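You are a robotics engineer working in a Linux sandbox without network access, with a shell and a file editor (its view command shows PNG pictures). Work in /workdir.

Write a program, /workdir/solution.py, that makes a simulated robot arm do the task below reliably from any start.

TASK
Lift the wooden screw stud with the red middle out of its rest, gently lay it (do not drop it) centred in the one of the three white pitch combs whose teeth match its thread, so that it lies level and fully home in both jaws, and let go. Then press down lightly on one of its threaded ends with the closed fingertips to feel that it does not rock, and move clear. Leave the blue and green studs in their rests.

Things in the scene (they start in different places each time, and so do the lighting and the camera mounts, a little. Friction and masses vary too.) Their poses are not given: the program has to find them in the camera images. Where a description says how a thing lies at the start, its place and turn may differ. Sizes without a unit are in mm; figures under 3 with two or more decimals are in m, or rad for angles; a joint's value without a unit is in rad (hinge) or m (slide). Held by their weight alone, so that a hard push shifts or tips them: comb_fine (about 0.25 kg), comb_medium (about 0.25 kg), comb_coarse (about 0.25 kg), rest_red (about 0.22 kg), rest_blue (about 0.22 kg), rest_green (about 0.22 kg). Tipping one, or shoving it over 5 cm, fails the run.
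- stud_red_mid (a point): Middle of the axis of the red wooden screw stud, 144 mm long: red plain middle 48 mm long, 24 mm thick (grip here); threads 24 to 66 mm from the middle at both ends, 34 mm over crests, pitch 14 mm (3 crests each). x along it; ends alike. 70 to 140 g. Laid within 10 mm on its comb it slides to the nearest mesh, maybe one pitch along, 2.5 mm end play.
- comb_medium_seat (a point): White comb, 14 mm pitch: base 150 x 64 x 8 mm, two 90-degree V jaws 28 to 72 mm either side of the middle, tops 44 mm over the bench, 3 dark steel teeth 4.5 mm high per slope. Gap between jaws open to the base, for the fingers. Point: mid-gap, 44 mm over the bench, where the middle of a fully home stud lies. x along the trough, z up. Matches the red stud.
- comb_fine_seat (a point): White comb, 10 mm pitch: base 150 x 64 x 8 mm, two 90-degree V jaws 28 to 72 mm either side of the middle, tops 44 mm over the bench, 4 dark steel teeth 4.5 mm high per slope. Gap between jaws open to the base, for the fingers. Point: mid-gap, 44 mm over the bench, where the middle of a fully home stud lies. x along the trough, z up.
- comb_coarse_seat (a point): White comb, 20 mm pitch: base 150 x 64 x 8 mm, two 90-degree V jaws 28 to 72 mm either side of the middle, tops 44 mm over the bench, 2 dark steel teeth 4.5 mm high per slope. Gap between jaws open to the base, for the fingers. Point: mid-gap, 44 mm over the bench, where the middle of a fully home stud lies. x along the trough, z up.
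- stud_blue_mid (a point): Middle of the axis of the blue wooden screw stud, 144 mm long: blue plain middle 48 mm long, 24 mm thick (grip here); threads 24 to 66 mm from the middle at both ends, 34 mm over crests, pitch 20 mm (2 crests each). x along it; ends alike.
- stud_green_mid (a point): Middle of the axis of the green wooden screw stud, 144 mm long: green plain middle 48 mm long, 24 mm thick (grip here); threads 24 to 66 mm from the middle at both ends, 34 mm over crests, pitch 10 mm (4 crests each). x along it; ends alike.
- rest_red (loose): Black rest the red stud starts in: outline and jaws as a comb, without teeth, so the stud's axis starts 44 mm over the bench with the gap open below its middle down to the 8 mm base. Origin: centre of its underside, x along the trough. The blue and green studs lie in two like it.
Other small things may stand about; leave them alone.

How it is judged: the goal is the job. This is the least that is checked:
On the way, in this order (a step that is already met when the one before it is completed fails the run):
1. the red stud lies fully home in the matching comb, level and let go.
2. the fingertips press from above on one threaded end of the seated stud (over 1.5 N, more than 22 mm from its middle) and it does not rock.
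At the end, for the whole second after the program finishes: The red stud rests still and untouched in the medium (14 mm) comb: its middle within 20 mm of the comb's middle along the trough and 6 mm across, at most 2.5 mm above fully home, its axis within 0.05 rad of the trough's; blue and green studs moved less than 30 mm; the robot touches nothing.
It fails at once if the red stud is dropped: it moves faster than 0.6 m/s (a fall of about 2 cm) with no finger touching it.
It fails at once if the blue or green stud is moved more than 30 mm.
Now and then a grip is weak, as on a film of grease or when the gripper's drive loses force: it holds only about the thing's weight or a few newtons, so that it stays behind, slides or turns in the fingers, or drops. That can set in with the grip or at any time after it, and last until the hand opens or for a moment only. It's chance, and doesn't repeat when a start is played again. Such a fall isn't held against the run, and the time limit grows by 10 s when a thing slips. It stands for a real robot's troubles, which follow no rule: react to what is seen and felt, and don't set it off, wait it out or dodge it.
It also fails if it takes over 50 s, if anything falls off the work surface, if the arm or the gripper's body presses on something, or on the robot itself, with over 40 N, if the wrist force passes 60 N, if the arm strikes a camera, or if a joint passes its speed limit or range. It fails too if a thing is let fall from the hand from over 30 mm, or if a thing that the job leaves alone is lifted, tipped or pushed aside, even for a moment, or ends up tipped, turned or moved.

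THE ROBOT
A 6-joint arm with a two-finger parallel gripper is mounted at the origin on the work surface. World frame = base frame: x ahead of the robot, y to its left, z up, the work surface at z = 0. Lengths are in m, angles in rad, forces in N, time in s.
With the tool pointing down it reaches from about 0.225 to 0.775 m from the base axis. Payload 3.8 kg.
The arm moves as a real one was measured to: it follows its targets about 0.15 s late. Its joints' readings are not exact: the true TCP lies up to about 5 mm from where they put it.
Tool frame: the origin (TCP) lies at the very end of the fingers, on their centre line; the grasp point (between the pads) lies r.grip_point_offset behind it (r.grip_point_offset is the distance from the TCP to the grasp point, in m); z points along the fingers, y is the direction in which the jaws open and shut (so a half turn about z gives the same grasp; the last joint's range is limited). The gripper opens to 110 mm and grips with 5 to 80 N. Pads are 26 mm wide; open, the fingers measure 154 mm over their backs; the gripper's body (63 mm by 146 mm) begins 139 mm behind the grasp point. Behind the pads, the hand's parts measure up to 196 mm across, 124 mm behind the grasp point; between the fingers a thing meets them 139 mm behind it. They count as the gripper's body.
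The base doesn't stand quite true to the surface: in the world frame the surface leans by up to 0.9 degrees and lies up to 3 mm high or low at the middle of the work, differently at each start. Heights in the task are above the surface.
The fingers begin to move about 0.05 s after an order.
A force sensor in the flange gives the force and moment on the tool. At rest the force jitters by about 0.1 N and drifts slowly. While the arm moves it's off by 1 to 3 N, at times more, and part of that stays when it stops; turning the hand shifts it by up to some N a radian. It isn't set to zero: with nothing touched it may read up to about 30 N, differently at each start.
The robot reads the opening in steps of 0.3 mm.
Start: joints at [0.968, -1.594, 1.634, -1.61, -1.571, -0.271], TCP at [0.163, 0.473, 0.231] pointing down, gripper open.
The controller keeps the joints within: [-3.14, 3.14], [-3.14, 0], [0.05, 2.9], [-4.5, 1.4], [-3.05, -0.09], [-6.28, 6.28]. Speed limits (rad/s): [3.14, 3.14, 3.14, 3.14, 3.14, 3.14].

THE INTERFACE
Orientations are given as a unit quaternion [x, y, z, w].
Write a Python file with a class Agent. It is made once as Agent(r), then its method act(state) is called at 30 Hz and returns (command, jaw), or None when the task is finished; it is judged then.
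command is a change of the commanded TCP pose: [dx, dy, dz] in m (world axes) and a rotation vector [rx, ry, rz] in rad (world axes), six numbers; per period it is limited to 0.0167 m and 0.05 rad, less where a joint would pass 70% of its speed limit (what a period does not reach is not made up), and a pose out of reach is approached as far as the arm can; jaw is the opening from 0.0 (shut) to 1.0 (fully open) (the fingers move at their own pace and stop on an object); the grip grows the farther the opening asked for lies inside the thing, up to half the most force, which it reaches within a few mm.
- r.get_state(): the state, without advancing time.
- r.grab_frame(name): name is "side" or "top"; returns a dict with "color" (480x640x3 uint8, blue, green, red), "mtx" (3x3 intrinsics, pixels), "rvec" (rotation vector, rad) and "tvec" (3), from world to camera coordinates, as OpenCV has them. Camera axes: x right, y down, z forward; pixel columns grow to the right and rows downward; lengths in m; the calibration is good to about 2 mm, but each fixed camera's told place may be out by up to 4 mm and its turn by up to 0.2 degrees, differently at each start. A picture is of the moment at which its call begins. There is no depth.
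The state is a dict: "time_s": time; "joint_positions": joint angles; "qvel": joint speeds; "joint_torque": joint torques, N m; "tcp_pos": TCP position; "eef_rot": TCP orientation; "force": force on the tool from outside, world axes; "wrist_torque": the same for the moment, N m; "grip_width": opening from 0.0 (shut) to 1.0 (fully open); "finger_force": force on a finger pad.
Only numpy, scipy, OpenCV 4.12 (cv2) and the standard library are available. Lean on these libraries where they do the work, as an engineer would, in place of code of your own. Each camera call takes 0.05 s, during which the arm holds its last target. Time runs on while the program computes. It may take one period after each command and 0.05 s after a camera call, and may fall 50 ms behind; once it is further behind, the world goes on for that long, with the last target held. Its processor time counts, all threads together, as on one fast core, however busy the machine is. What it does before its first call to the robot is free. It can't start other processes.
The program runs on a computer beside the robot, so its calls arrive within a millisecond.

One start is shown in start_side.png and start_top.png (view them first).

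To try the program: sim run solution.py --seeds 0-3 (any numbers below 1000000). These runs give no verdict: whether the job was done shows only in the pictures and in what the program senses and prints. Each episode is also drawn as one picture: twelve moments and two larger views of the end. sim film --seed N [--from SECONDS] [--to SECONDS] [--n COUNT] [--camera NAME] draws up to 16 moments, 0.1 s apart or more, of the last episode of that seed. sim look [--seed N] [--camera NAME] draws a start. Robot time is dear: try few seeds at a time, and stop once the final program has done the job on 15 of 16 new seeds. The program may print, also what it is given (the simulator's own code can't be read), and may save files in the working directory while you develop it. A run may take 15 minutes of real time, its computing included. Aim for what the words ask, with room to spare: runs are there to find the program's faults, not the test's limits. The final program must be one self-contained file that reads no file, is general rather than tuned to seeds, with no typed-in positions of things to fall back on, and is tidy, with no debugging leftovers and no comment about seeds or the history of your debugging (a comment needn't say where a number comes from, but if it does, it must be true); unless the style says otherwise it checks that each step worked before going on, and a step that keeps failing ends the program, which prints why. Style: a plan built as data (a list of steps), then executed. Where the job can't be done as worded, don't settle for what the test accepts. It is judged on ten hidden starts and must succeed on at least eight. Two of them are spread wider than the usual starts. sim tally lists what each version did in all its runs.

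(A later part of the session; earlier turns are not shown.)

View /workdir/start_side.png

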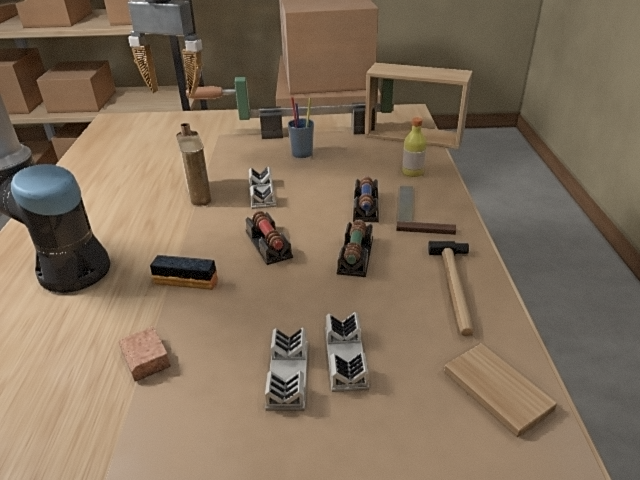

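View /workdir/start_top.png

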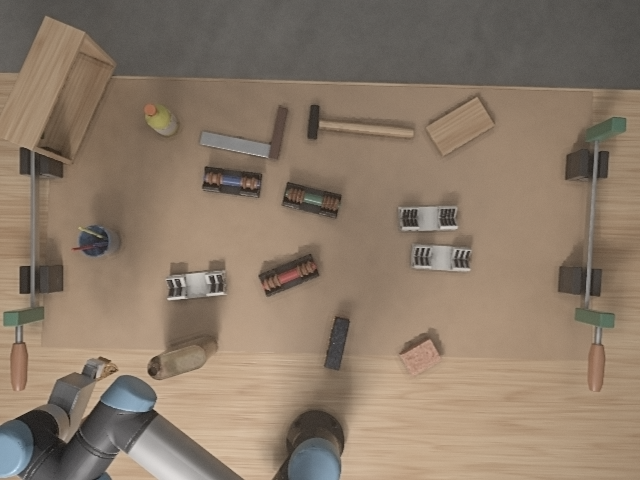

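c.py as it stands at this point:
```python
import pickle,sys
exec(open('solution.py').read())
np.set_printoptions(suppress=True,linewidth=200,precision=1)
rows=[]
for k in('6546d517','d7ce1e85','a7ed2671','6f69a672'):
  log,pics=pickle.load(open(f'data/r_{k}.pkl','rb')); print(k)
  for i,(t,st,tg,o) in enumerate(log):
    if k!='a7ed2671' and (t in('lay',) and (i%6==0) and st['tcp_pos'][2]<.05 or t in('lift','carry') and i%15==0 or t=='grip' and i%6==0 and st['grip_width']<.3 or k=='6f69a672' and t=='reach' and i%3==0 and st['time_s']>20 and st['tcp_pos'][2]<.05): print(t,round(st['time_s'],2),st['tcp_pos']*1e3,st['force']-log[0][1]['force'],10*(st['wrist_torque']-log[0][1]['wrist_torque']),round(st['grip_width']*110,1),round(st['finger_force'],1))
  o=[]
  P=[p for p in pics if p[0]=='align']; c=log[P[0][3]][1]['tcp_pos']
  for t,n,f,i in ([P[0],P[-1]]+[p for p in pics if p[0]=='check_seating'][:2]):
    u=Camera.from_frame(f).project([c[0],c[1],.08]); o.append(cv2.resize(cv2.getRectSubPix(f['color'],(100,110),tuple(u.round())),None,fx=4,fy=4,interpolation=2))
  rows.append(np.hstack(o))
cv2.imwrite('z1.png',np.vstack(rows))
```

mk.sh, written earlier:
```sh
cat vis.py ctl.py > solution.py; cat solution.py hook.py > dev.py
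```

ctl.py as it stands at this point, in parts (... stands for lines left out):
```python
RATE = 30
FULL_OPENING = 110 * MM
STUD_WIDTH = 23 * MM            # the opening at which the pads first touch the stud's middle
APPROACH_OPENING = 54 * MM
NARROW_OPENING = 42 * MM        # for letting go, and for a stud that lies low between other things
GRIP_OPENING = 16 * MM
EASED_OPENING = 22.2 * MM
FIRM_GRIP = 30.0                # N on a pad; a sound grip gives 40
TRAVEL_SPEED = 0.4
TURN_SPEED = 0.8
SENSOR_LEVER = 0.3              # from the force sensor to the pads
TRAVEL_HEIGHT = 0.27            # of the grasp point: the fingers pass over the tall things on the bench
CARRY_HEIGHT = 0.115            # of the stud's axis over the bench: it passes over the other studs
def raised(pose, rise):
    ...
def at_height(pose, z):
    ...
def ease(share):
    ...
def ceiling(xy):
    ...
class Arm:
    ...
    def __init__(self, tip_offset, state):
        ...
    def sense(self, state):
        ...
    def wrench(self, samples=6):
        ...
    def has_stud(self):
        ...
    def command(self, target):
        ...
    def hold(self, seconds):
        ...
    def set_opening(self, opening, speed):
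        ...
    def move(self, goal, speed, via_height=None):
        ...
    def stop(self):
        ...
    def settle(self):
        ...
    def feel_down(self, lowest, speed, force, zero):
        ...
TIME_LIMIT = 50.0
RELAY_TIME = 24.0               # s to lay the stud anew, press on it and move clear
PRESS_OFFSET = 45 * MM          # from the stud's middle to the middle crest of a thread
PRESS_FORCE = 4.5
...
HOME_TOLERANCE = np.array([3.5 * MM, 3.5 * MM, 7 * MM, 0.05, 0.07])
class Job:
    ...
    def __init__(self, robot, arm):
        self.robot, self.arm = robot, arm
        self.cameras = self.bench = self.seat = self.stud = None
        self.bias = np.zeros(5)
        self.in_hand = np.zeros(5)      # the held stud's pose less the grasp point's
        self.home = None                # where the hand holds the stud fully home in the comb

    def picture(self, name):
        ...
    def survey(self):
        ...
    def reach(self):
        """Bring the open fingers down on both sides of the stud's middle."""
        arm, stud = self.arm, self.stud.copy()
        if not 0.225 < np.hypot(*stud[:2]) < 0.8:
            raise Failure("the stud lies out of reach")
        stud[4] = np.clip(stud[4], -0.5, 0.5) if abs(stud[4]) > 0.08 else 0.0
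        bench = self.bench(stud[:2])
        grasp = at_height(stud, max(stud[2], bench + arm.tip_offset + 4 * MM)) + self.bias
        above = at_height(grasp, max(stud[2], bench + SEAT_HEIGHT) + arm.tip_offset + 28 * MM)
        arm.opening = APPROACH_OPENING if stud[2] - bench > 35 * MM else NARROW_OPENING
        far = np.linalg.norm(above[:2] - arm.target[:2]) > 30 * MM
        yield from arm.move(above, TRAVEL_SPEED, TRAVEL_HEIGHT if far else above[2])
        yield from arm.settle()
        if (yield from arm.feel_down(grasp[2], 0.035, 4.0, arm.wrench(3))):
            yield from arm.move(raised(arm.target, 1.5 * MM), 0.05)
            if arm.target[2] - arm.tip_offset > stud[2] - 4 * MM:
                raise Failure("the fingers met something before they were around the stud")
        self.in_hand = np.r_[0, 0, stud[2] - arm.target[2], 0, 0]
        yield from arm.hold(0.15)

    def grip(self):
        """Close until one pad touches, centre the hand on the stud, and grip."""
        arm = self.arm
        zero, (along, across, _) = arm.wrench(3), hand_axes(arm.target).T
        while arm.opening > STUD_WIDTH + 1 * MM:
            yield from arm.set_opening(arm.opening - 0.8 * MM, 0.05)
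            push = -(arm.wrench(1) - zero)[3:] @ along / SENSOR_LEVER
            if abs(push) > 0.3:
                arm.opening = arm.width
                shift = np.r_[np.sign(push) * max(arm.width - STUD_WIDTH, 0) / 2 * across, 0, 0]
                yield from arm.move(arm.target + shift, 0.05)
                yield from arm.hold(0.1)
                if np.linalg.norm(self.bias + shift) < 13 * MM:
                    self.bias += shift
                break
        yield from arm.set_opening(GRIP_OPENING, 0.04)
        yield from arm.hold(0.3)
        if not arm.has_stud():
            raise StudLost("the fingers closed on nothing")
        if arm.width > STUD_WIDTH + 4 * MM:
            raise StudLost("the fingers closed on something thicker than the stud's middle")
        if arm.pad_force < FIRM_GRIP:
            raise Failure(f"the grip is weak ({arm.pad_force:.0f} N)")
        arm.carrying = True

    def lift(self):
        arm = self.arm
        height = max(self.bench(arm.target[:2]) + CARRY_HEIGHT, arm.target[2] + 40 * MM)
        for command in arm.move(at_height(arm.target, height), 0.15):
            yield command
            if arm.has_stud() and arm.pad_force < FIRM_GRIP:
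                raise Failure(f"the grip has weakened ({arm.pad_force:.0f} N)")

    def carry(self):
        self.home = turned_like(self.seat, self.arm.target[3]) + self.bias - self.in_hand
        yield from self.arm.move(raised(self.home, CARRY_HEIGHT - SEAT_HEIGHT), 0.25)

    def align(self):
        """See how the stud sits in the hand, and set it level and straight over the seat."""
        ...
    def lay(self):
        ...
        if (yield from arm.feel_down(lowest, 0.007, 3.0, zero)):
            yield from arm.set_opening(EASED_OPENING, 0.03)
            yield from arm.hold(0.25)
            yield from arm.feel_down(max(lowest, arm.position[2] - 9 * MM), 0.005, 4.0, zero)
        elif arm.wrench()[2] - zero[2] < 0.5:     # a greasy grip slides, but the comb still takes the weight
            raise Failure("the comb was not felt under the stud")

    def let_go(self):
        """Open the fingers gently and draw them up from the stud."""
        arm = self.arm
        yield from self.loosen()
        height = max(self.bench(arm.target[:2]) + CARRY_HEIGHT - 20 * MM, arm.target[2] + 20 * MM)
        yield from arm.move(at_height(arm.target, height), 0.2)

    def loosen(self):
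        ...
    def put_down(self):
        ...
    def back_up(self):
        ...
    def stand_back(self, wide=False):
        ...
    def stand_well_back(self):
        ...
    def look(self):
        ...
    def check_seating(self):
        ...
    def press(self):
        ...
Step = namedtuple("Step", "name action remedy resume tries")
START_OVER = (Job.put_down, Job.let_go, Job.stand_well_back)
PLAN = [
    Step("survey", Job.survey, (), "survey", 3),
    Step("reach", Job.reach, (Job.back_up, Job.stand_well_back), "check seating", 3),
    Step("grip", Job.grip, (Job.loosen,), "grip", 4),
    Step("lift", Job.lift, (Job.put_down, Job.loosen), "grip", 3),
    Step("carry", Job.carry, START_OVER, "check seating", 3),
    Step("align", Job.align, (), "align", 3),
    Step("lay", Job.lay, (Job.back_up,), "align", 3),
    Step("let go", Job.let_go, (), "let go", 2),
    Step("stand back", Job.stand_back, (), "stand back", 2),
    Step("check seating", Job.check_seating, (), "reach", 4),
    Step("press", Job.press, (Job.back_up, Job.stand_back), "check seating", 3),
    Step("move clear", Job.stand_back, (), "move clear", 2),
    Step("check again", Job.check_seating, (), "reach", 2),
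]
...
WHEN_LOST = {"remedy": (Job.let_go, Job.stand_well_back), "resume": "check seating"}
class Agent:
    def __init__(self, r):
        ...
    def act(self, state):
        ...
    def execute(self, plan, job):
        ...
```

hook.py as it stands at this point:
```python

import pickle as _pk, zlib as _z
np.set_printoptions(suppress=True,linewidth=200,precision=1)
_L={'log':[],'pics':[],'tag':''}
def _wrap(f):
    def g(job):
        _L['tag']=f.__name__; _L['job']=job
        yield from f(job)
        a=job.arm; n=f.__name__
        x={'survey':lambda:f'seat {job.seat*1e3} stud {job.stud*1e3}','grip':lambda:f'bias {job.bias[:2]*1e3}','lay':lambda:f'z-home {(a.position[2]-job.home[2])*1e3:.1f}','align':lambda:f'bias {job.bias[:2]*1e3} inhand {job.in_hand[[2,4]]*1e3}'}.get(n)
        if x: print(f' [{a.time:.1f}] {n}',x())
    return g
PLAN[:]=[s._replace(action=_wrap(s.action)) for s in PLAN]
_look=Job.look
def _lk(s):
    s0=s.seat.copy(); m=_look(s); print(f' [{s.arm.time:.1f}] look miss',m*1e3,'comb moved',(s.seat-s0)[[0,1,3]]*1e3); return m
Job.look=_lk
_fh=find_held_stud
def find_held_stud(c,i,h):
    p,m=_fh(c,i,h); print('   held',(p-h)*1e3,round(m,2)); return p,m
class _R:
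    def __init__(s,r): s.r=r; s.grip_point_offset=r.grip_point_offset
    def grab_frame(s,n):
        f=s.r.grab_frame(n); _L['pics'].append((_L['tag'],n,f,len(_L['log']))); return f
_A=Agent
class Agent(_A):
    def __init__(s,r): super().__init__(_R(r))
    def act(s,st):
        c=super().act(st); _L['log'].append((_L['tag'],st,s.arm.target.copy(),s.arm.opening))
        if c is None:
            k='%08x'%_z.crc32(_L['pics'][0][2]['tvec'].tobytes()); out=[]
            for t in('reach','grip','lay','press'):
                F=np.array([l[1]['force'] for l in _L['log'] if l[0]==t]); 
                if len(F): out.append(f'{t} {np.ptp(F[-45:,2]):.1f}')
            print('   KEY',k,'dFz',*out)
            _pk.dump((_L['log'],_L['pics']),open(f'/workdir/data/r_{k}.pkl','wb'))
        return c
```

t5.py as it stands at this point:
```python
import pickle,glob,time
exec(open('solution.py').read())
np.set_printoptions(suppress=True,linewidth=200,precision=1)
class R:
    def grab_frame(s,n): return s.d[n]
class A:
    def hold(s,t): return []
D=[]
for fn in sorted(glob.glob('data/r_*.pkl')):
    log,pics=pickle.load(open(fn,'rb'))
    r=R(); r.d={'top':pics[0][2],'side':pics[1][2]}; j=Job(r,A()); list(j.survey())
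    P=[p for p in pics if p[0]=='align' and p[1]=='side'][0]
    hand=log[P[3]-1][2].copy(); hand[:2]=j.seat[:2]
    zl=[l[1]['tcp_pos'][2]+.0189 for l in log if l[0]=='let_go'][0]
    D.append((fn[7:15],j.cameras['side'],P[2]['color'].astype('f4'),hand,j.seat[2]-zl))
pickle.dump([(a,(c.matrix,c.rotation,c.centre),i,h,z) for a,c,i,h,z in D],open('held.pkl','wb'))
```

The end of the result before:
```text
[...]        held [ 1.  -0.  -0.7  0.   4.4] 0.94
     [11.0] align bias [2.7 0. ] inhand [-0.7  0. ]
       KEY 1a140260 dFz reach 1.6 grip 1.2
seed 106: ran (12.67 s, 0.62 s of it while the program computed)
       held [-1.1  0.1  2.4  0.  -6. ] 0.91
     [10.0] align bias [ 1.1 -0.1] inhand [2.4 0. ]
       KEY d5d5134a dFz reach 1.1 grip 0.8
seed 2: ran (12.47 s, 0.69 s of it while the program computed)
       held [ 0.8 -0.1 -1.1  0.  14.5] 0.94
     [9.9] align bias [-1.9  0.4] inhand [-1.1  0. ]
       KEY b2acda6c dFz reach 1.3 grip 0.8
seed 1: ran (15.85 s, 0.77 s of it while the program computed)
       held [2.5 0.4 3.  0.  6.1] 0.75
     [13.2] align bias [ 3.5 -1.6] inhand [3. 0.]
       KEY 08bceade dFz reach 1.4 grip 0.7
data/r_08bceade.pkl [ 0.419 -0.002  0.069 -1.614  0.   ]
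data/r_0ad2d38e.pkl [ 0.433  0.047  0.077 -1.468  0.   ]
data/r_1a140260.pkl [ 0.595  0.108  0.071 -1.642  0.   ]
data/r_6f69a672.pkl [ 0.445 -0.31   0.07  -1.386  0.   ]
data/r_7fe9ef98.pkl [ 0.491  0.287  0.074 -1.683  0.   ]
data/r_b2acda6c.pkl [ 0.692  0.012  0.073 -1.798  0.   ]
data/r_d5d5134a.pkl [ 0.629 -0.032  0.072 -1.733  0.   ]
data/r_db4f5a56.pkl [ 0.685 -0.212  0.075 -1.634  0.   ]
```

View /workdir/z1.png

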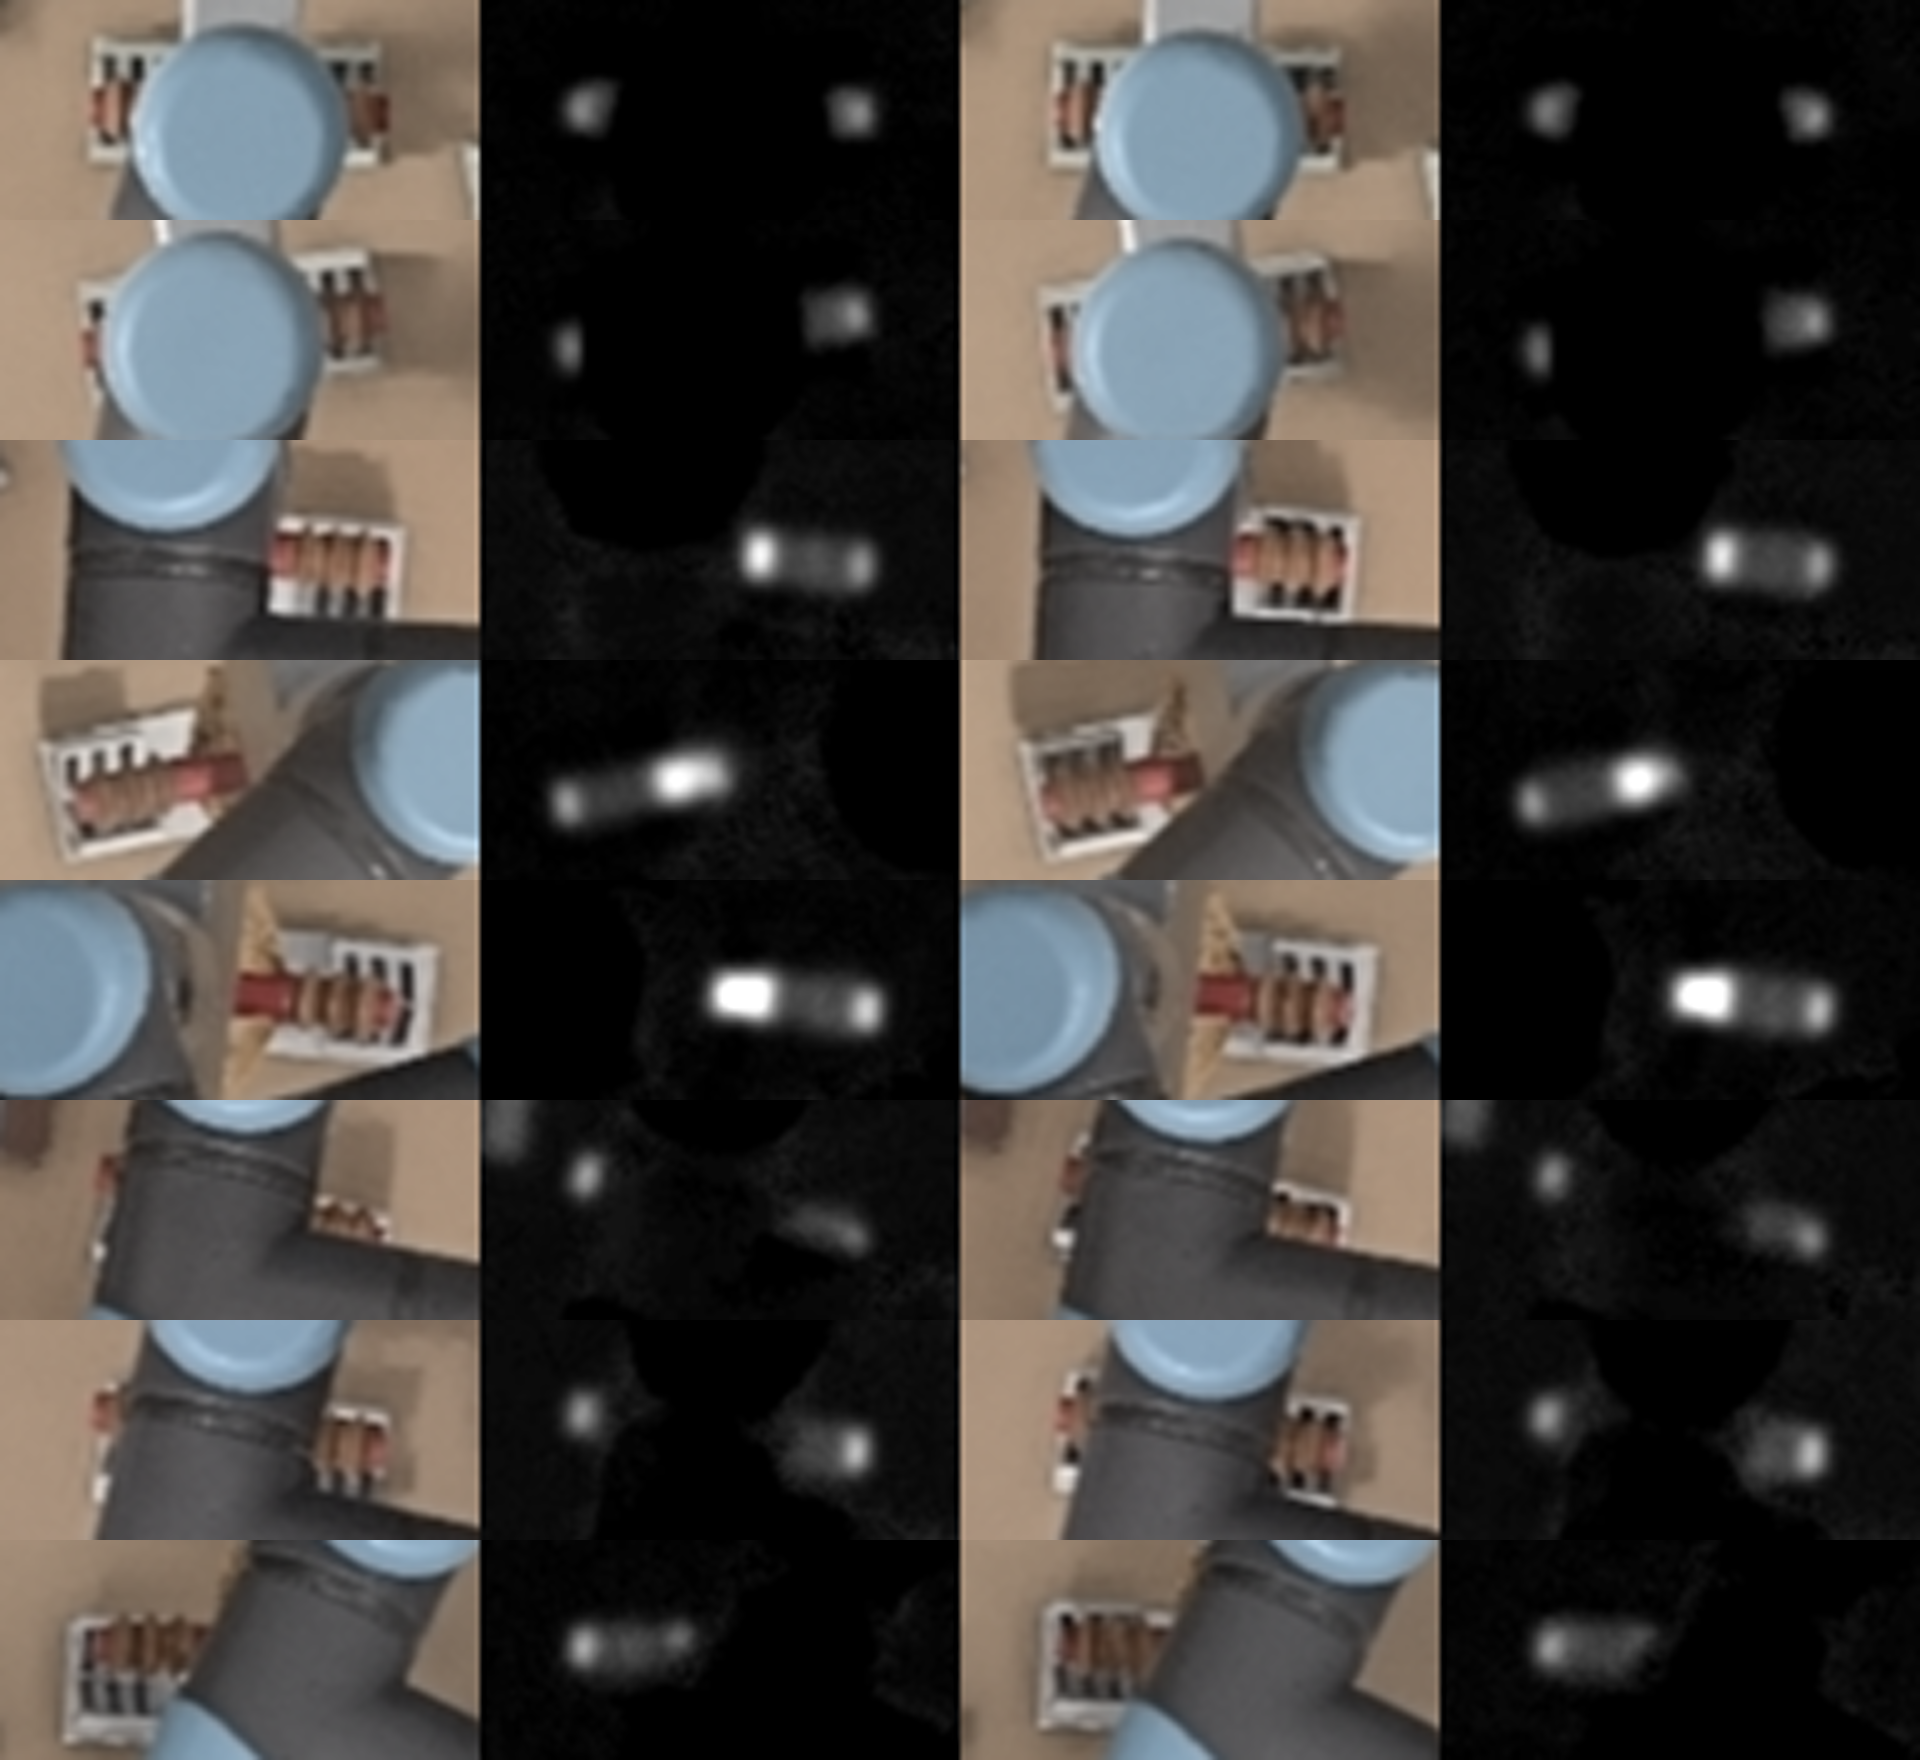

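```bash
cd /workdir; cat >> vis.py <<'E'


def find_held_ends(camera, image, pose):
    """How far along its axis a held stud is from pose, by the red ends that show past the wrist from above."""
    axis, red = np.r_[heading(*pose[3:]), 0, 0], unshaded_redness(image)

    def draw(window, p):
        return expected_redness(window, pose + p[0] * axis)

    shifts, weights = [], []
    for end in (-1, 1):
        window = Window(camera, red, (pose + end * 70 * MM * axis)[:3], 9)
        best, (match,) = fit_redness([window], draw, np.arange(-12, 13, 3)[:, None] * MM, np.array([[MM]]))
        print('   end',end,round(best[0]*1e3,1),round(match,2),round(explained(window,draw(window,best))))
        if match > 0.5 and abs(best[0]) < 14 * MM:
            shifts.append(best[0])
            weights.append(explained(window, draw(window, best)))
    return np.average(shifts, weights=weights) if shifts else 0.0
E
sh mk.sh; cat > t8.py <<'E'
import pickle
exec(open('solution.py').read())
for k,c,im,p in pickle.load(open('top.pkl','rb')): print(k,round(find_held_ends(Camera(*c),im,p)*1e3,1))
E
python3 t8.py
```

```text
   end -1 3.4 0.73 19610
   end 1 -1.1 0.69 20073
08bceade 1.1
   end -1 4.1 0.69 16059
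   end 1 -1.3 0.67 18944
08bceade 1.2
   end -1 -2.0 0.49 8161
   end 1 -3.6 0.76 27283
0ad2d38e -3.6
   end -1 -1.4 0.51 7891
   end 1 -3.7 0.75 26794
0ad2d38e -3.2
   end -1 -14.6 0.09 797
   end 1 -0.3 0.77 35301
1a140260 -0.3
   end -1 -13.5 0.08 747
   end 1 -0.3 0.79 35744
1a140260 -0.3
   end -1 -6.4 0.79 33149
   end 1 -25.1 0.07 164
6f69a672 -6.4
   end -1 -5.8 0.76 31522
   end 1 -25.5 0.01 13
6f69a672 -5.8
   end -1 -12.0 0.0 0
   end 1 1.4 0.86 65079
7fe9ef98 1.4
   end -1 -12.0 0.0 0
   end 1 0.3 0.83 49565
7fe9ef98 0.3
   end -1 0.4 0.78 26293
   end 1 -1.8 0.55 13446
b2acda6c -0.4
   end -1 0.9 0.73 19956
   end 1 -1.2 0.71 23666
b2acda6c -0.3
   end -1 0.3 0.76 25616
   end 1 -1.8 0.8 45767
d5d5134a -1.0
   end -1 0.2 0.78 27232
   end 1 -2.0 0.8 48617
d5d5134a -1.2
   end -1 1.6 0.82 33985
   end 1 13.8 0.02 182
db4f5a56 1.6
   end -1 2.8 0.8 32073
   end 1 13.2 0.04 337
db4f5a56 2.8
```

```bash
cd /workdir; python3 - <<'E'
def rep(a,b):
    global s
    assert a in s,a
    s=s.replace(a,b)
s=open('vis.py').read()
rep("        print('   end',end,round(best[0]*1e3,1),round(match,2),round(explained(window,draw(window,best))))\n","")
rep("shifts.append(best[0])","shifts.append(best[0] + end * 1.1 * MM)     # an end alone is seen a little too far in")
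open('vis.py','w').write(s)
s=open('ctl.py').read()
a=s.index("        bench = self.bench(stud[:2])"); b=s.index("    def grip(self)")
s=s[:a]+'''        bench, axis = self.bench(stud[:2]), np.r_[heading(*stud[3:]), 0, 0]
        # On the comb the fingers must also fit between the jaws, so they keep a little towards its middle.
        to_seat = (self.seat - stud)[:3]
        first = np.clip(0.35 * to_seat @ axis[:3], -6 * MM, 6 * MM) if np.linalg.norm(to_seat) < 35 * MM else 0.0
        arm.opening = APPROACH_OPENING if stud[2] - bench > 35 * MM else NARROW_OPENING
        for along in (first, 7 * MM, -7 * MM):
            grasp = at_height(stud, max(stud[2], bench + arm.tip_offset + 4 * MM)) + along * axis + self.bias
            above = at_height(grasp, max(stud[2], bench + SEAT_HEIGHT) + arm.tip_offset + 28 * MM)
            far = np.linalg.norm(above[:2] - arm.target[:2]) > 30 * MM
            yield from arm.move(above, TRAVEL_SPEED, TRAVEL_HEIGHT if far else above[2])
            yield from arm.settle()
            if (yield from arm.feel_down(grasp[2], 0.03, 3.5, arm.wrench(3))):
                yield from arm.move(raised(arm.target, 2 * MM), 0.05)
            if arm.target[2] - grasp[2] < 7 * MM:
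                self.in_hand = np.r_[-along * axis[:2], stud[2] - arm.target[2], 0, 0]
                yield from arm.hold(0.15)
                return
        raise Failure("the fingers meet something before they are around the stud")

'''+s[b:]
a=s.index("    def carry(self)"); b=s.index("    def let_go(self)")
s=s[:a]+'''    def home(self):
        """Where the hand holds the stud fully home in the comb."""
        return turned_like(self.seat, self.arm.target[3]) + self.bias - self.in_hand

    def carry(self):
        self.in_hand[:3] = turn_z(self.home()[3] - self.arm.target[3]) @ self.in_hand[:3]
        yield from self.arm.move(raised(self.home(), CARRY_HEIGHT - SEAT_HEIGHT), 0.25)

    def align(self):
        """See how the stud sits in the hand, and set it level and straight over the seat."""
        arm, side, top = self.arm, self.cameras["side"], self.cameras["top"]
        for _ in range(3):
            yield from arm.settle()
            from_side, from_top = self.picture("side"), self.picture("top")
            expected = arm.target - self.bias + self.in_hand
            seen, match = find_held_stud(side, from_side, expected)
            if match < 0.4:
                return      # the fingers feel the stud, so it is laid by touch alone
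            along = find_held_ends(top, from_top, seen)
            seen, _ = find_held_stud(side, from_side, expected + along * np.r_[heading(expected[3]), 0, 0])
            error = seen - expected
            self.bias[:2] -= error[:2]
            self.in_hand[2] += error[2]
            if abs(seen[4]) < 0.1:      # so slight a tilt may be shading, and beds in by itself
                return
            self.in_hand[4] = np.clip(self.in_hand[4] + error[4], -0.6, 0.6)
            yield from arm.move(raised(self.home(), CARRY_HEIGHT - SEAT_HEIGHT), 0.1)

    def lay(self):
        """Lower the stud until the comb bears it, then ease the grip so that it beds level in both jaws."""
        arm, home = self.arm, self.home()
        lowest = min(self.seat[2], home[2]) - 10 * MM
        yield from arm.move(raised(home, 28 * MM), 0.15)
        yield from arm.settle()
        zero = arm.wrench(3)
        touched = yield from arm.feel_down(home[2] + 10 * MM, 0.025, 3.0, zero)
        if touched and arm.position[2] > home[2] + 18 * MM:
            raise Failure("the stud touched down well above its seat")
        if touched or (yield from arm.feel_down(lowest, 0.007, 3.0, zero)):
            yield from arm.set_opening(EASED_OPENING, 0.03)
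            yield from arm.hold(0.25)
            yield from arm.feel_down(lowest, 0.005, 4.0, zero)
        elif arm.wrench()[2] - zero[2] < 0.5:     # a greasy grip slides, but the comb still takes the weight
            raise Failure("the comb was not felt under the stud")

'''+s[b:]
rep("        self.home = None                # where the hand holds the stud fully home in the comb\n","")
open('ctl.py','w').write(s)
s=open('hook.py').read()
s=s.replace("job.home[2]","job.home()[2]").replace("class _R:","""_fe=find_held_ends
def find_held_ends(c,i,p):
    v=_fe(c,i,p); print('   ends',round(v*1e3,1)); return v
class _R:""").replace("print('   held',(p-h)*1e3,round(m,2)); ","")
open('hook.py','w').write(s)
E
sh mk.sh
cat dev.py - > fc.py <<'E'
_once=[1]; _c=PLAN[6].action
def _f(j):
    d=np.r_[heading(j.arm.target[3])*.011,0,0]*len(_once); _once.clear(); j.bias+=d
    yield from _c(j)
    j.bias-=d
PLAN[6]=PLAN[6]._replace(action=_f)
E
sim run dev.py --seeds 206,201,209 | grep -v drawn;  sim run fc.py --seeds 206,207 | grep -v drawn
```

```text
seed 206: ran (28.12 s, 1.08 s of it while the program computed)
  peaks (forces smoothed over 0.04 s; joint_speed as a share of its limit): {'wrist_N': 5.67, 'joint_speed': 0.42}
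  printed:
     [0.9] survey seat [ 444.9 -309.9   42.5 1755.1    0. ] stud [ 617.5  334.4   47.3 2175.4   -6.9]
     [7.5] grip bias [4.7 3.2]
       ends -7.3
     [12.7] align bias [ 4.5 -4.2] inhand [-2.1  0. ]
     [16.8] lay z-home 0.6
     [19.5] look miss [  0.1   0.4   0.2   2.4 -20.9] comb moved [-0.5 -0.5 -1.3]
     [26.5] look miss [  0.6   0.5  -0.3   2.8 -26.9] comb moved [ 0.1  0.1 -0.6]
    done at 26.8 s: the red stud is home in the medium comb and does not rock
       KEY 6f69a672 dFz reach 1.4 grip 1.0 lay 5.5 press 5.8
seed 201: ran (25.98 s, 1.08 s of it while the program computed)
  peaks (forces smoothed over 0.04 s; joint_speed as a share of its limit): {'wrist_N': 5.13, 'joint_speed': 0.32}
  printed:
     [0.9] survey seat [ 567.6 -111.6   42.8 1592.7    0. ] stud [ 579.1  107.    46.7 1539.3    8.1]
     [8.1] grip bias [ 2.1 -0.1]
       ends -0.3
     [10.5] align bias [ 1.3 -0.4] inhand [-3.4  0. ]
     [14.9] lay z-home -2.1
     [17.6] look miss [ 2.  -0.2  1.3  0.4 -2.4] comb moved [-0.7 -0.2 -1.5]
     [24.4] look miss [ 1.7 -0.4  1.2  3.4 -6.2] comb moved [-0.2 -0.  -1. ]
    done at 24.7 s: the red stud is home in the medium comb and does not rock
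       KEY 6546d517 dFz reach 1.4 grip 1.2 lay 5.7 press 6.0
seed 209: ran (39.31 s, 1.24 s of it while the program computed)
  peaks (forces smoothed over 0.04 s; joint_speed as a share of its limit): {'wrist_N': 6.81, 'joint_speed': 0.33}
  printed:
     [0.8] survey seat [ 433.1   47.4   48.6 1673.8    0. ] stud [ 549.6  261.5   45.8 1629.1   -0.1]
     [7.3] grip bias [0. 0.]
       ends -2.5
     [9.9] align bias [ 0.  -2.5] inhand [0.8 0. ]
     [14.1] lay z-home -0.3
     [16.6] look miss [-11.3  -0.1  -0.6   0.6  -9.2] comb moved [-1.7  9.  -5.8]
     [17.1] look miss [-11.4  -0.1  -0.6   0.8 -12.2] comb moved [-0.   0.   0.1]
    17.1 s, check seating: the stud is not home: -11 mm along, -0 mm across, -1 mm up, turned 0.00, tilted -0.01
     [22.9] grip bias [ 1.2 -2.4]
       ends -0.9
     [24.2] align bias [ 0.5 -3.4] inhand [-1.1  0. ]
     [28.7] lay z-home -2.2
     [31.2] look miss [-1.3 -0.1 -0.  -0.8  3.3] comb moved [-0.2  0.2 -2.6]
     [37.8] look miss [-1.1 -0.1 -0.1 -1.5  6.3] comb moved [ 0.  -0.   0.1]
    done at 38.0 s: the red stud is home in the medium comb and does not rock
       KEY 0ad2d38e dFz reach 1.8 grip 1.0 lay 8.3 press 6.4
3 run
seed 206: ran (42.24 s, 1.54 s of it while the program computed)
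  peaks (forces smoothed over 0.04 s; joint_speed as a share of its limit): {'wrist_N': 5.79, 'joint_speed': 0.42}
  printed:
     [0.9] survey seat [ 444.9 -309.9   42.5 1755.1    0. ] stud [ 617.5  334.4   47.3 2175.4   -6.9]
     [7.5] grip bias [4.7 3.2]
       ends -7.3
     [12.7] align bias [ 4.6 -4.2] inhand [-2.  0.]
     [16.8] lay z-home 0.9
     [19.6] look miss [-12.6   0.3   0.6   5.  -29.6] comb moved [-0.3  0.5  5. ]
     [20.1] look miss [-12.5   0.3   0.6   4.2 -29.3] comb moved [ 0.  -0.   0.4]
    20.1 s, check seating: the stud is not home: -13 mm along, 0 mm across, 1 mm up, turned 0.00, tilted -0.03
     [25.8] grip bias [ 4.6 -4.2]
       ends 1.1
     [27.1] align bias [ 4.8 -3. ] inhand [1. 0.]
     [31.0] lay z-home 1.2
     [33.8] look miss [  1.3  -0.1   0.1   4.9 -25.3] comb moved [-0.3  0.1 -3. ]
     [40.6] look miss [  1.2  -0.2   0.1   5.8 -25.3] comb moved [-0.1  0.  -0.3]
    done at 40.9 s: the red stud is home in the medium comb and does not rock
       KEY 6f69a672 dFz reach 1.3 grip 0.9 lay 5.5 press 5.8
seed 207: ran (42.4 s, 1.4 s of it while the program computed)
  peaks (forces smoothed over 0.04 s; joint_speed as a share of its limit): {'wrist_N': 5.44, 'joint_speed': 0.43}
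  printed:
     [0.9] survey seat [ 491.1  286.8   45.5 1458.8    0. ] stud [ 408.  -240.2   47.1 1288.8  -22.1]
     [8.7] grip bias [ 5.4 -1.6]
       ends 2.8
     [13.1] align bias [5.5 1.2] inhand [-1.1  0. ]
     [17.4] lay z-home -0.9
     [20.1] look miss [-12.   -0.1  -0.5  11.6  -1.5] comb moved [ -0.4   1.6 -10.7]
     [20.6] look miss [-11.9  -0.2  -0.6  11.    0.2] comb moved [-0.1  0.   0. ]
    20.6 s, check seating: the stud is not home: -12 mm along, -0 mm across, -1 mm up, turned 0.01, tilted 0.00
     [26.3] grip bias [5.5 1.2]
       ends 0.9
     [27.6] align bias [5.2 2. ] inhand [0.4 0. ]
     [31.8] lay z-home -0.4
     [34.5] look miss [ 0.6 -0.2 -0.4  7.3  6.2] comb moved [-0.6  0.1 -4.9]
     [40.8] look miss [ 0.5 -0.2 -0.4  9.4  6. ] comb moved [-0.1  0.   0.1]
    done at 41.1 s: the red stud is home in the medium comb and does not rock
       KEY 7fe9ef98 dFz reach 1.1 grip 0.7 lay 5.5 press 6.1
2 run
```

```bash
cd /workdir; cat > c.py <<'E'
import pickle,sys
exec(open('solution.py').read())
np.set_printoptions(suppress=True,linewidth=200,precision=1)
log,pics=pickle.load(open(f'data/r_0ad2d38e.pkl','rb'))
for i,(t,st,tg,o) in enumerate(log):
    if t in('lay',) and (i%4==0) and st['tcp_pos'][2]<.042: print(t,round(st['time_s'],2),st['tcp_pos']*1e3,st['force']-log[0][1]['force'],10*(st['wrist_torque']-log[0][1]['wrist_torque']),round(st['grip_width']*110,1),round(st['finger_force'],1))
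rows=[]
for nn in('top','side'):
  o=[]; P=[p for p in pics if p[1]==nn and p[0]!='align']
  for t,n,f,i in (P[0],P[1],P[-1]):
    u=Camera.from_frame(f).project([.433,.047,.044]); o.append(cv2.resize(cv2.getRectSubPix(f['color'],(90,70),tuple(u.round())),None,fx=7,fy=7,interpolation=2))
  rows.append(np.hstack(o))
cv2.imwrite('z1.png',np.vstack(rows))
E
python3 c.py
```

View /workdir/z1.png

```text
lay 11.62 [433.1  44.9  41.1] [-0.  -0.6 -0.9] [-3.5  2.   0.8] 20.9 40.0
lay 11.75 [433.   44.9  39.3] [-0.5 -0.4 -1.1] [-3.3  1.8  0.9] 20.9 40.0
lay 11.88 [433.1  44.9  38.8] [-0.6 -0.2 -0.4] [-3.4  1.8  1. ] 20.9 40.0
lay 12.02 [433.1  44.9  37.9] [-0.7  0.  -0.3] [-3.5  1.7  0.9] 20.9 40.0
lay 12.15 [433.1  44.9  37. ] [-0.6 -0.5 -0.6] [-3.5  1.8  0.9] 20.9 40.0
lay 12.28 [433.1  44.9  36.1] [-1.  -0.1 -0.4] [-3.5  1.8  0.8] 20.9 40.0
lay 12.42 [433.1  44.9  35.2] [-0.1 -0.7 -0.7] [-4.6  1.1  1.1] 20.9 40.0
lay 12.55 [433.2  44.9  34.3] [-0.3 -0.5 -0.3] [-5.2  0.5  0.9] 20.9 40.0
lay 12.68 [433.2  44.9  33.4] [ 0.4 -0.6  0.1] [-5.4  0.2  0.9] 20.9 40.0
lay 12.82 [433.2  44.8  32.5] [ 0.3 -1.1  0.1] [-5.3  0.1  0.8] 20.9 40.0
lay 12.95 [433.2  44.8  31.5] [ 0.2 -0.9  0.6] [-5.9  0.7  1. ] 20.9 40.0
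lay 13.08 [433.2  44.8  30.6] [ 0.5 -0.7  0.8] [-6.1  1.1  1.1] 20.9 40.0
lay 13.22 [433.2  44.8  29.7] [-0.1 -0.6  0.5] [-6.7  1.5  0.9] 20.9 40.0
lay 13.35 [433.3  44.7  28.9] [-2.1 -1.4  7. ] [-7.9  7.9  1.2] 20.9 42.0
lay 13.48 [433.3  44.7  29. ] [-1.  -0.7  1.6] [-5.2  2.5  1.3] 20.9 41.9
lay 13.62 [433.3  44.7  29. ] [-0.6  0.1  0.5] [-3.1  3.2  1.1] 22.1 10.3
lay 13.75 [433.3  44.7  29.1] [-0.6 -0.2  0.5] [-3.3  2.7  1. ] 22.4 7.5
lay 13.88 [433.3  44.7  29.1] [-0.7 -0.2  0.7] [-3.4  2.7  0.9] 22.4 7.4
lay 14.02 [433.3  44.7  28.9] [-1.6  0.   3.4] [-2.9  5.6  1.1] 22.4 7.6
lay 26.08 [431.4  57.   41. ] [-0.6 -0.1 -0.7] [-3.4  1.8  0.8] 20.9 40.0
lay 26.22 [431.4  57.   40.4] [-0.4 -0.1 -0.8] [-3.3  1.8  0.6] 20.9 40.0
lay 26.35 [431.4  57.   39.6] [-0.4  0.1 -0.3] [-3.5  1.6  0.8] 20.9 40.0
lay 26.48 [431.4  57.   38.6] [-0.4 -0.2 -0.5] [-3.3  1.7  0.6] 20.9 40.0
lay 26.62 [431.4  57.   37.7] [-0.7 -0.1 -0.3] [-3.5  1.8  0.7] 20.9 40.0
lay 26.75 [431.4  57.   36.8] [-0.8 -0.4 -0.3] [-3.4  1.7  0.8] 20.9 40.0
lay 26.88 [431.4  57.   35.8] [-0.4  0.1 -0.7] [-3.4  2.   0.7] 20.9 40.0
lay 27.02 [431.4  57.   34.9] [-0.6 -0.3 -0.5] [-3.4  1.6  0.9] 20.9 40.0
lay 27.15 [431.4  57.   34. ] [-0.6 -0.3 -0.3] [-3.3  1.9  0.8] 20.9 40.0
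lay 27.28 [431.4  57.   33.1] [-0.4 -0.1 -0.5] [-3.4  1.7  0.8] 20.9 40.0
lay 27.42 [431.4  57.   32.1] [-0.5 -0.7 -0.5] [-3.5  1.8  0.9] 20.9 40.0
lay 27.55 [431.4  57.   31.2] [-0.5 -0.3 -0.9] [-3.3  2.   0.8] 20.9 40.0
lay 27.68 [431.4  57.   30.3] [-0.2 -0.1 -0.9] [-3.5  1.9  1. ] 20.9 40.0
lay 27.82 [431.6  57.   29.4] [0.5 0.5 1.4] [-2.9 -1.8  1. ] 20.9 40.0
lay 27.95 [431.9  57.   28.7] [-0.5  0.6  7.4] [-2.4  2.2  1.5] 20.9 40.0
lay 28.08 [431.9  57.   28.9] [-0.2  0.4  2.4] [-2.5  1.2  1.4] 20.9 40.0
lay 28.22 [431.9  57.   29. ] [-0.4  0.2  1.4] [-2.9  0.4  1.1] 22.1 9.0
lay 28.35 [431.9  57.   29. ] [0.1 0.1 1. ] [-2.9  0.1  1.1] 22.4 6.3
lay 28.48 [431.9  57.   29. ] [-0.2  0.2  1. ] [-2.9  0.3  0.9] 22.4 6.2
lay 28.62 [431.9  57.   28.8] [-0.9  0.1  3.7] [-2.5  2.8  0.9] 22.4 6.2
```

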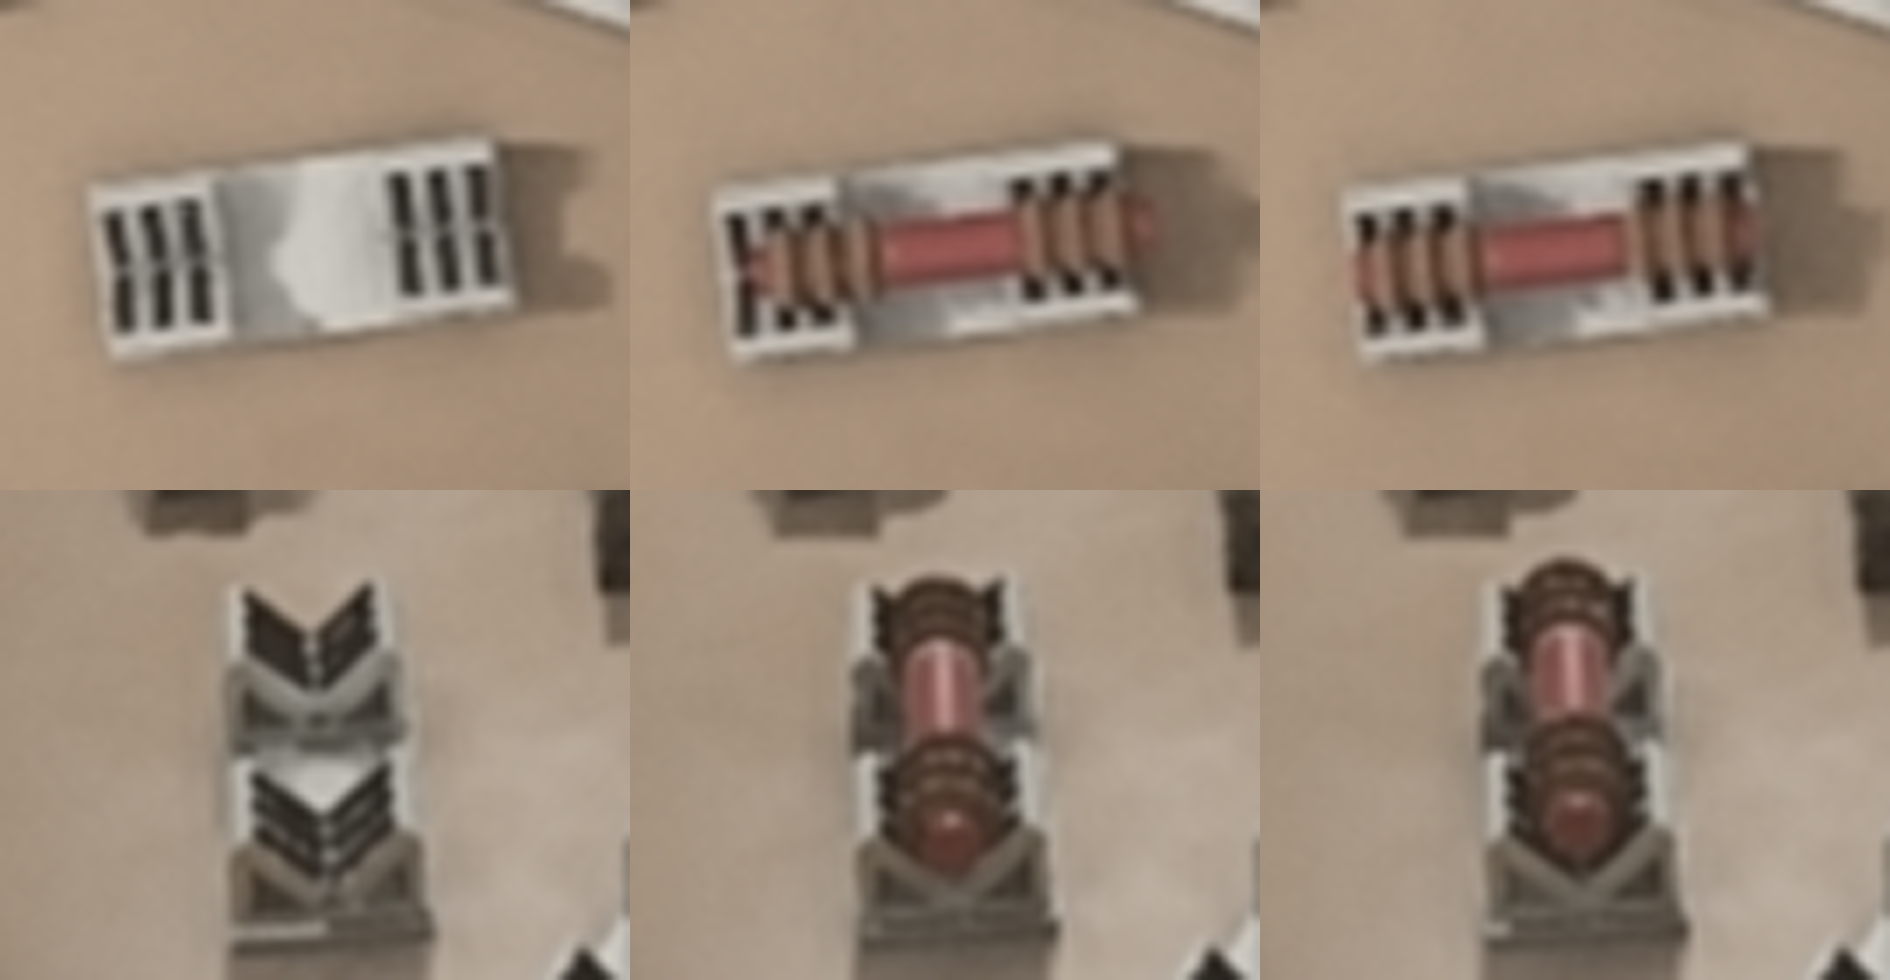

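```bash
cd /workdir; cat > t9.py <<'E'
import pickle,glob,time,sys
exec(open('solution.py').read())
np.set_printoptions(suppress=True,linewidth=200,precision=2)
S={}
for fn in glob.glob('data/s*.pkl'):
    d=pickle.load(open(fn,'rb')); S[d['top'][0]['tvec'].tobytes()]=(fn,d['top'][0],d['side'][0])
for fn in glob.glob('old/r_*.pkl')+glob.glob('data/r_*.pkl'):
    log,p=pickle.load(open(fn,'rb')); S[p[0][2]['tvec'].tobytes()]=(fn,p[0][2],p[1][2])
pickle.dump(list(S.values()),open('stills.pkl','wb'))
for fn,t,s in S.values():
    c=Camera.from_frame(t); im=t['color'].astype('f4'); old=find_combs(c,im)
    cand=comb_candidates(c,im,6); out=[]
    F={p:[fit_comb(c,im,m,r,5) for r in cand] for p,m in COMB_MODELS.items()}
    M=np.array([[f[1] for f in F[p]] for p in F])
    for i,p in enumerate(F):
        k=min(range(6),key=lambda k:np.linalg.norm(np.array(cand[k][:2])-old[p][:2]))
        other=max([M[i,j] for j in range(6) if np.linalg.norm(F[p][j][0][:2]-F[p][k][0][:2])>.02])
        out.append(f'{p}: k{k} r{np.linalg.norm(np.array(cand[k][:2])-F[p][k][0][:2])*1e3:3.0f} d{np.linalg.norm(F[p][k][0][:2]-old[p][:2])*1e3:4.1f} m{M[i,k]:.2f} oth{other:.2f}')
    print(fn[-12:],*out,sep=' | ')
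E
python3 t9.py
```

```text
data/s5.pkl | 10: k0 r  2 d 0.1 m0.81 oth0.64 | 14: k2 r  1 d 0.0 m0.83 oth0.75 | 20: k1 r  4 d 0.0 m0.89 oth0.75
data/s14.pkl | 10: k0 r  2 d 0.0 m0.85 oth0.63 | 14: k1 r  3 d 0.0 m0.82 oth0.79 | 20: k2 r  8 d 0.0 m0.87 oth0.79
8b6358a0.pkl | 10: k1 r  0 d 0.0 m0.84 oth0.62 | 14: k0 r  3 d 0.0 m0.81 oth0.80 | 20: k2 r  1 d 0.0 m0.81 oth0.79
data/s15.pkl | 10: k0 r  3 d 0.1 m0.83 oth0.64 | 14: k1 r  4 d 0.0 m0.82 oth0.76 | 20: k3 r  5 d 0.3 m0.80 oth0.76
data/s7.pkl | 10: k2 r  0 d 0.0 m0.80 oth0.66 | 14: k0 r  2 d 0.0 m0.84 oth0.71 | 20: k1 r  2 d 0.0 m0.86 oth0.71
data/s12.pkl | 10: k1 r  4 d 0.1 m0.74 oth0.62 | 14: k2 r  5 d 0.0 m0.75 oth0.64 | 20: k0 r  7 d 0.0 m0.87 oth0.64
e0a9d499.pkl | 10: k2 r  1 d 0.0 m0.75 oth0.65 | 14: k0 r  4 d 0.0 m0.85 oth0.68 | 20: k1 r  4 d 0.0 m0.87 oth0.68
data/s10.pkl | 10: k2 r  4 d 0.0 m0.82 oth0.68 | 14: k0 r  1 d 0.1 m0.87 oth0.77 | 20: k1 r  1 d 0.0 m0.88 oth0.77
1f02f6c1.pkl | 10: k1 r  2 d 0.0 m0.83 oth0.64 | 14: k2 r  8 d 0.1 m0.81 oth0.76 | 20: k0 r  1 d 0.1 m0.87 oth0.76
data/s8.pkl | 10: k1 r  2 d 0.0 m0.83 oth0.62 | 14: k0 r  3 d 0.0 m0.82 oth0.76 | 20: k2 r  1 d 0.0 m0.87 oth0.76
data/s13.pkl | 10: k2 r  3 d 0.0 m0.79 oth0.67 | 14: k0 r  1 d 0.0 m0.84 oth0.72 | 20: k1 r  5 d 0.0 m0.86 oth0.71
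data/s3.pkl | 10: k2 r  2 d 0.0 m0.82 oth0.65 | 14: k0 r  2 d 0.1 m0.84 oth0.75 | 20: k1 r  6 d 0.0 m0.86 oth0.75
08bceade.pkl | 10: k0 r  1 d 0.2 m0.72 oth0.59 | 14: k1 r  3 d 0.1 m0.75 oth0.65 | 20: k2 r  2 d 0.0 m0.84 oth0.65
data/s11.pkl | 10: k1 r  4 d 0.1 m0.83 oth0.66 | 14: k0 r  3 d 0.0 m0.86 oth0.78 | 20: k2 r  0 d 0.0 m0.87 oth0.78
eca8feb1.pkl | 10: k1 r  2 d 0.0 m0.83 oth0.70 | 14: k0 r  4 d 0.0 m0.88 oth0.74 | 20: k2 r  4 d 0.0 m0.89 oth0.74
3ed5332d.pkl | 10: k0 r  4 d 0.2 m0.82 oth0.65 | 14: k1 r  3 d 0.0 m0.88 oth0.75 | 20: k2 r  5 d 0.1 m0.80 oth0.75
data/s4.pkl | 10: k1 r  2 d 0.0 m0.84 oth0.65 | 14: k0 r  1 d 0.0 m0.80 oth0.78 | 20: k2 r  5 d 0.0 m0.85 oth0.78
b2acda6c.pkl | 10: k1 r  5 d 0.1 m0.86 oth0.63 | 14: k0 r  4 d 0.1 m0.84 oth0.79 | 20: k2 r  3 d 0.2 m0.82 oth0.79
data/s18.pkl | 10: k1 r  3 d 0.1 m0.82 oth0.62 | 14: k0 r  4 d 0.1 m0.82 oth0.76 | 20: k2 r  5 d 0.0 m0.78 oth0.76
data/s16.pkl | 10: k0 r  3 d 0.0 m0.82 oth0.58 | 14: k1 r  2 d 0.0 m0.82 oth0.75 | 20: k2 r  3 d 0.0 m0.83 oth0.75
fc6ec73c.pkl | 10: k2 r  4 d 0.3 m0.79 oth0.69 | 14: k0 r  4 d 0.1 m0.84 oth0.72 | 20: k1 r  4 d 0.0 m0.82 oth0.72
48db005c.pkl | 10: k2 r  3 d 0.0 m0.79 oth0.66 | 14: k0 r  2 d 0.1 m0.82 oth0.72 | 20: k1 r  5 d 0.0 m0.82 oth0.73
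d5d5134a.pkl | 10: k3 r  1 d 0.0 m0.82 oth0.61 | 14: k2 r  3 d 0.1 m0.80 oth0.75 | 20: k1 r  4 d 0.1 m0.88 oth0.75
f4a745b6.pkl | 10: k1 r  4 d 0.0 m0.84 oth0.68 | 14: k0 r  3 d 0.0 m0.85 oth0.79 | 20: k2 r  5 d 0.1 m0.84 oth0.79
d7ce1e85.pkl | 10: k3 r  1 d 0.0 m0.77 oth0.69 | 14: k1 r  2 d 0.0 m0.83 oth0.68 | 20: k2 r  2 d 0.0 m0.86 oth0.68
e5d2e620.pkl | 10: k2 r  4 d 0.2 m0.82 oth0.64 | 14: k0 r  1 d 0.0 m0.83 oth0.77 | 20: k1 r  4 d 0.0 m0.85 oth0.77
a7ed2671.pkl | 10: k2 r  2 d 0.2 m0.86 oth0.65 | 14: k1 r  0 d 0.0 m0.87 oth0.77 | 20: k0 r  3 d 0.0 m0.86 oth0.78
2537c338.pkl | 10: k1 r  2 d 0.1 m0.81 oth0.63 | 14: k0 r  4 d 0.0 m0.80 oth0.76 | 20: k2 r  5 d 0.0 m0.83 oth0.75
6f69a672.pkl | 10: k3 r  3 d 0.1 m0.79 oth0.70 | 14: k1 r  2 d 0.1 m0.87 oth0.73 | 20: k2 r  3 d 0.0 m0.87 oth0.73
6eda5d4a.pkl | 10: k3 r  6 d 0.0 m0.79 oth0.69 | 14: k0 r  3 d 0.0 m0.81 oth0.69 | 20: k1 r  5 d 0.1 m0.81 oth0.69
01341cbb.pkl | 10: k0 r  3 d 0.1 m0.79 oth0.71 | 14: k1 r  1 d 0.0 m0.87 oth0.70 | 20: k2 r  2 d 0.0 m0.89 oth0.72
6546d517.pkl | 10: k2 r  4 d 0.0 m0.80 oth0.66 | 14: k1 r  4 d 0.0 m0.85 oth0.72 | 20: k0 r  4 d 0.0 m0.89 oth0.73
541603ea.pkl | 10: k2 r  0 d 0.0 m0.80 oth0.66 | 14: k0 r  2 d 0.1 m0.86 oth0.75 | 20: k1 r  6 d 0.1 m0.87 oth0.75
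db4f5a56.pkl | 10: k1 r  2 d 0.1 m0.84 oth0.65 | 14: k0 r  4 d 0.0 m0.87 oth0.76 | 20: k2 r  3 d 0.0 m0.85 oth0.76
512a0a7b.pkl | 10: k0 r  1 d 0.0 m0.81 oth0.66 | 14: k2 r  1 d 0.0 m0.83 oth0.75 | 20: k1 r  4 d 0.0 m0.83 oth0.75
7fe9ef98.pkl | 10: k2 r  1 d 0.0 m0.73 oth0.66 | 14: k1 r  2 d 0.0 m0.83 oth0.65 | 20: k0 r  4 d 0.0 m0.87 oth0.67
33798ae7.pkl | 10: k3 r  3 d 0.0 m0.86 oth0.67 | 14: k2 r  1 d 0.0 m0.86 oth0.77 | 20: k0 r  2 d 0.1 m0.89 oth0.77
cc1ecbf6.pkl | 10: k0 r  4 d 0.1 m0.82 oth0.66 | 14: k1 r  4 d 0.0 m0.85 oth0.74 | 20: k2 r  1 d 0.0 m0.78 oth0.74
0ad2d38e.pkl | 10: k3 r  5 d 0.4 m0.77 oth0.63 | 14: k1 r  6 d 6.8 m0.75 oth0.70 | 20: k0 r  2 d 0.1 m0.85 oth0.70
1a140260.pkl | 10: k2 r  5 d 0.2 m0.78 oth0.68 | 14: k0 r  4 d 0.0 m0.84 oth0.71 | 20: k1 r  2 d 0.0 m0.87 oth0.71
```

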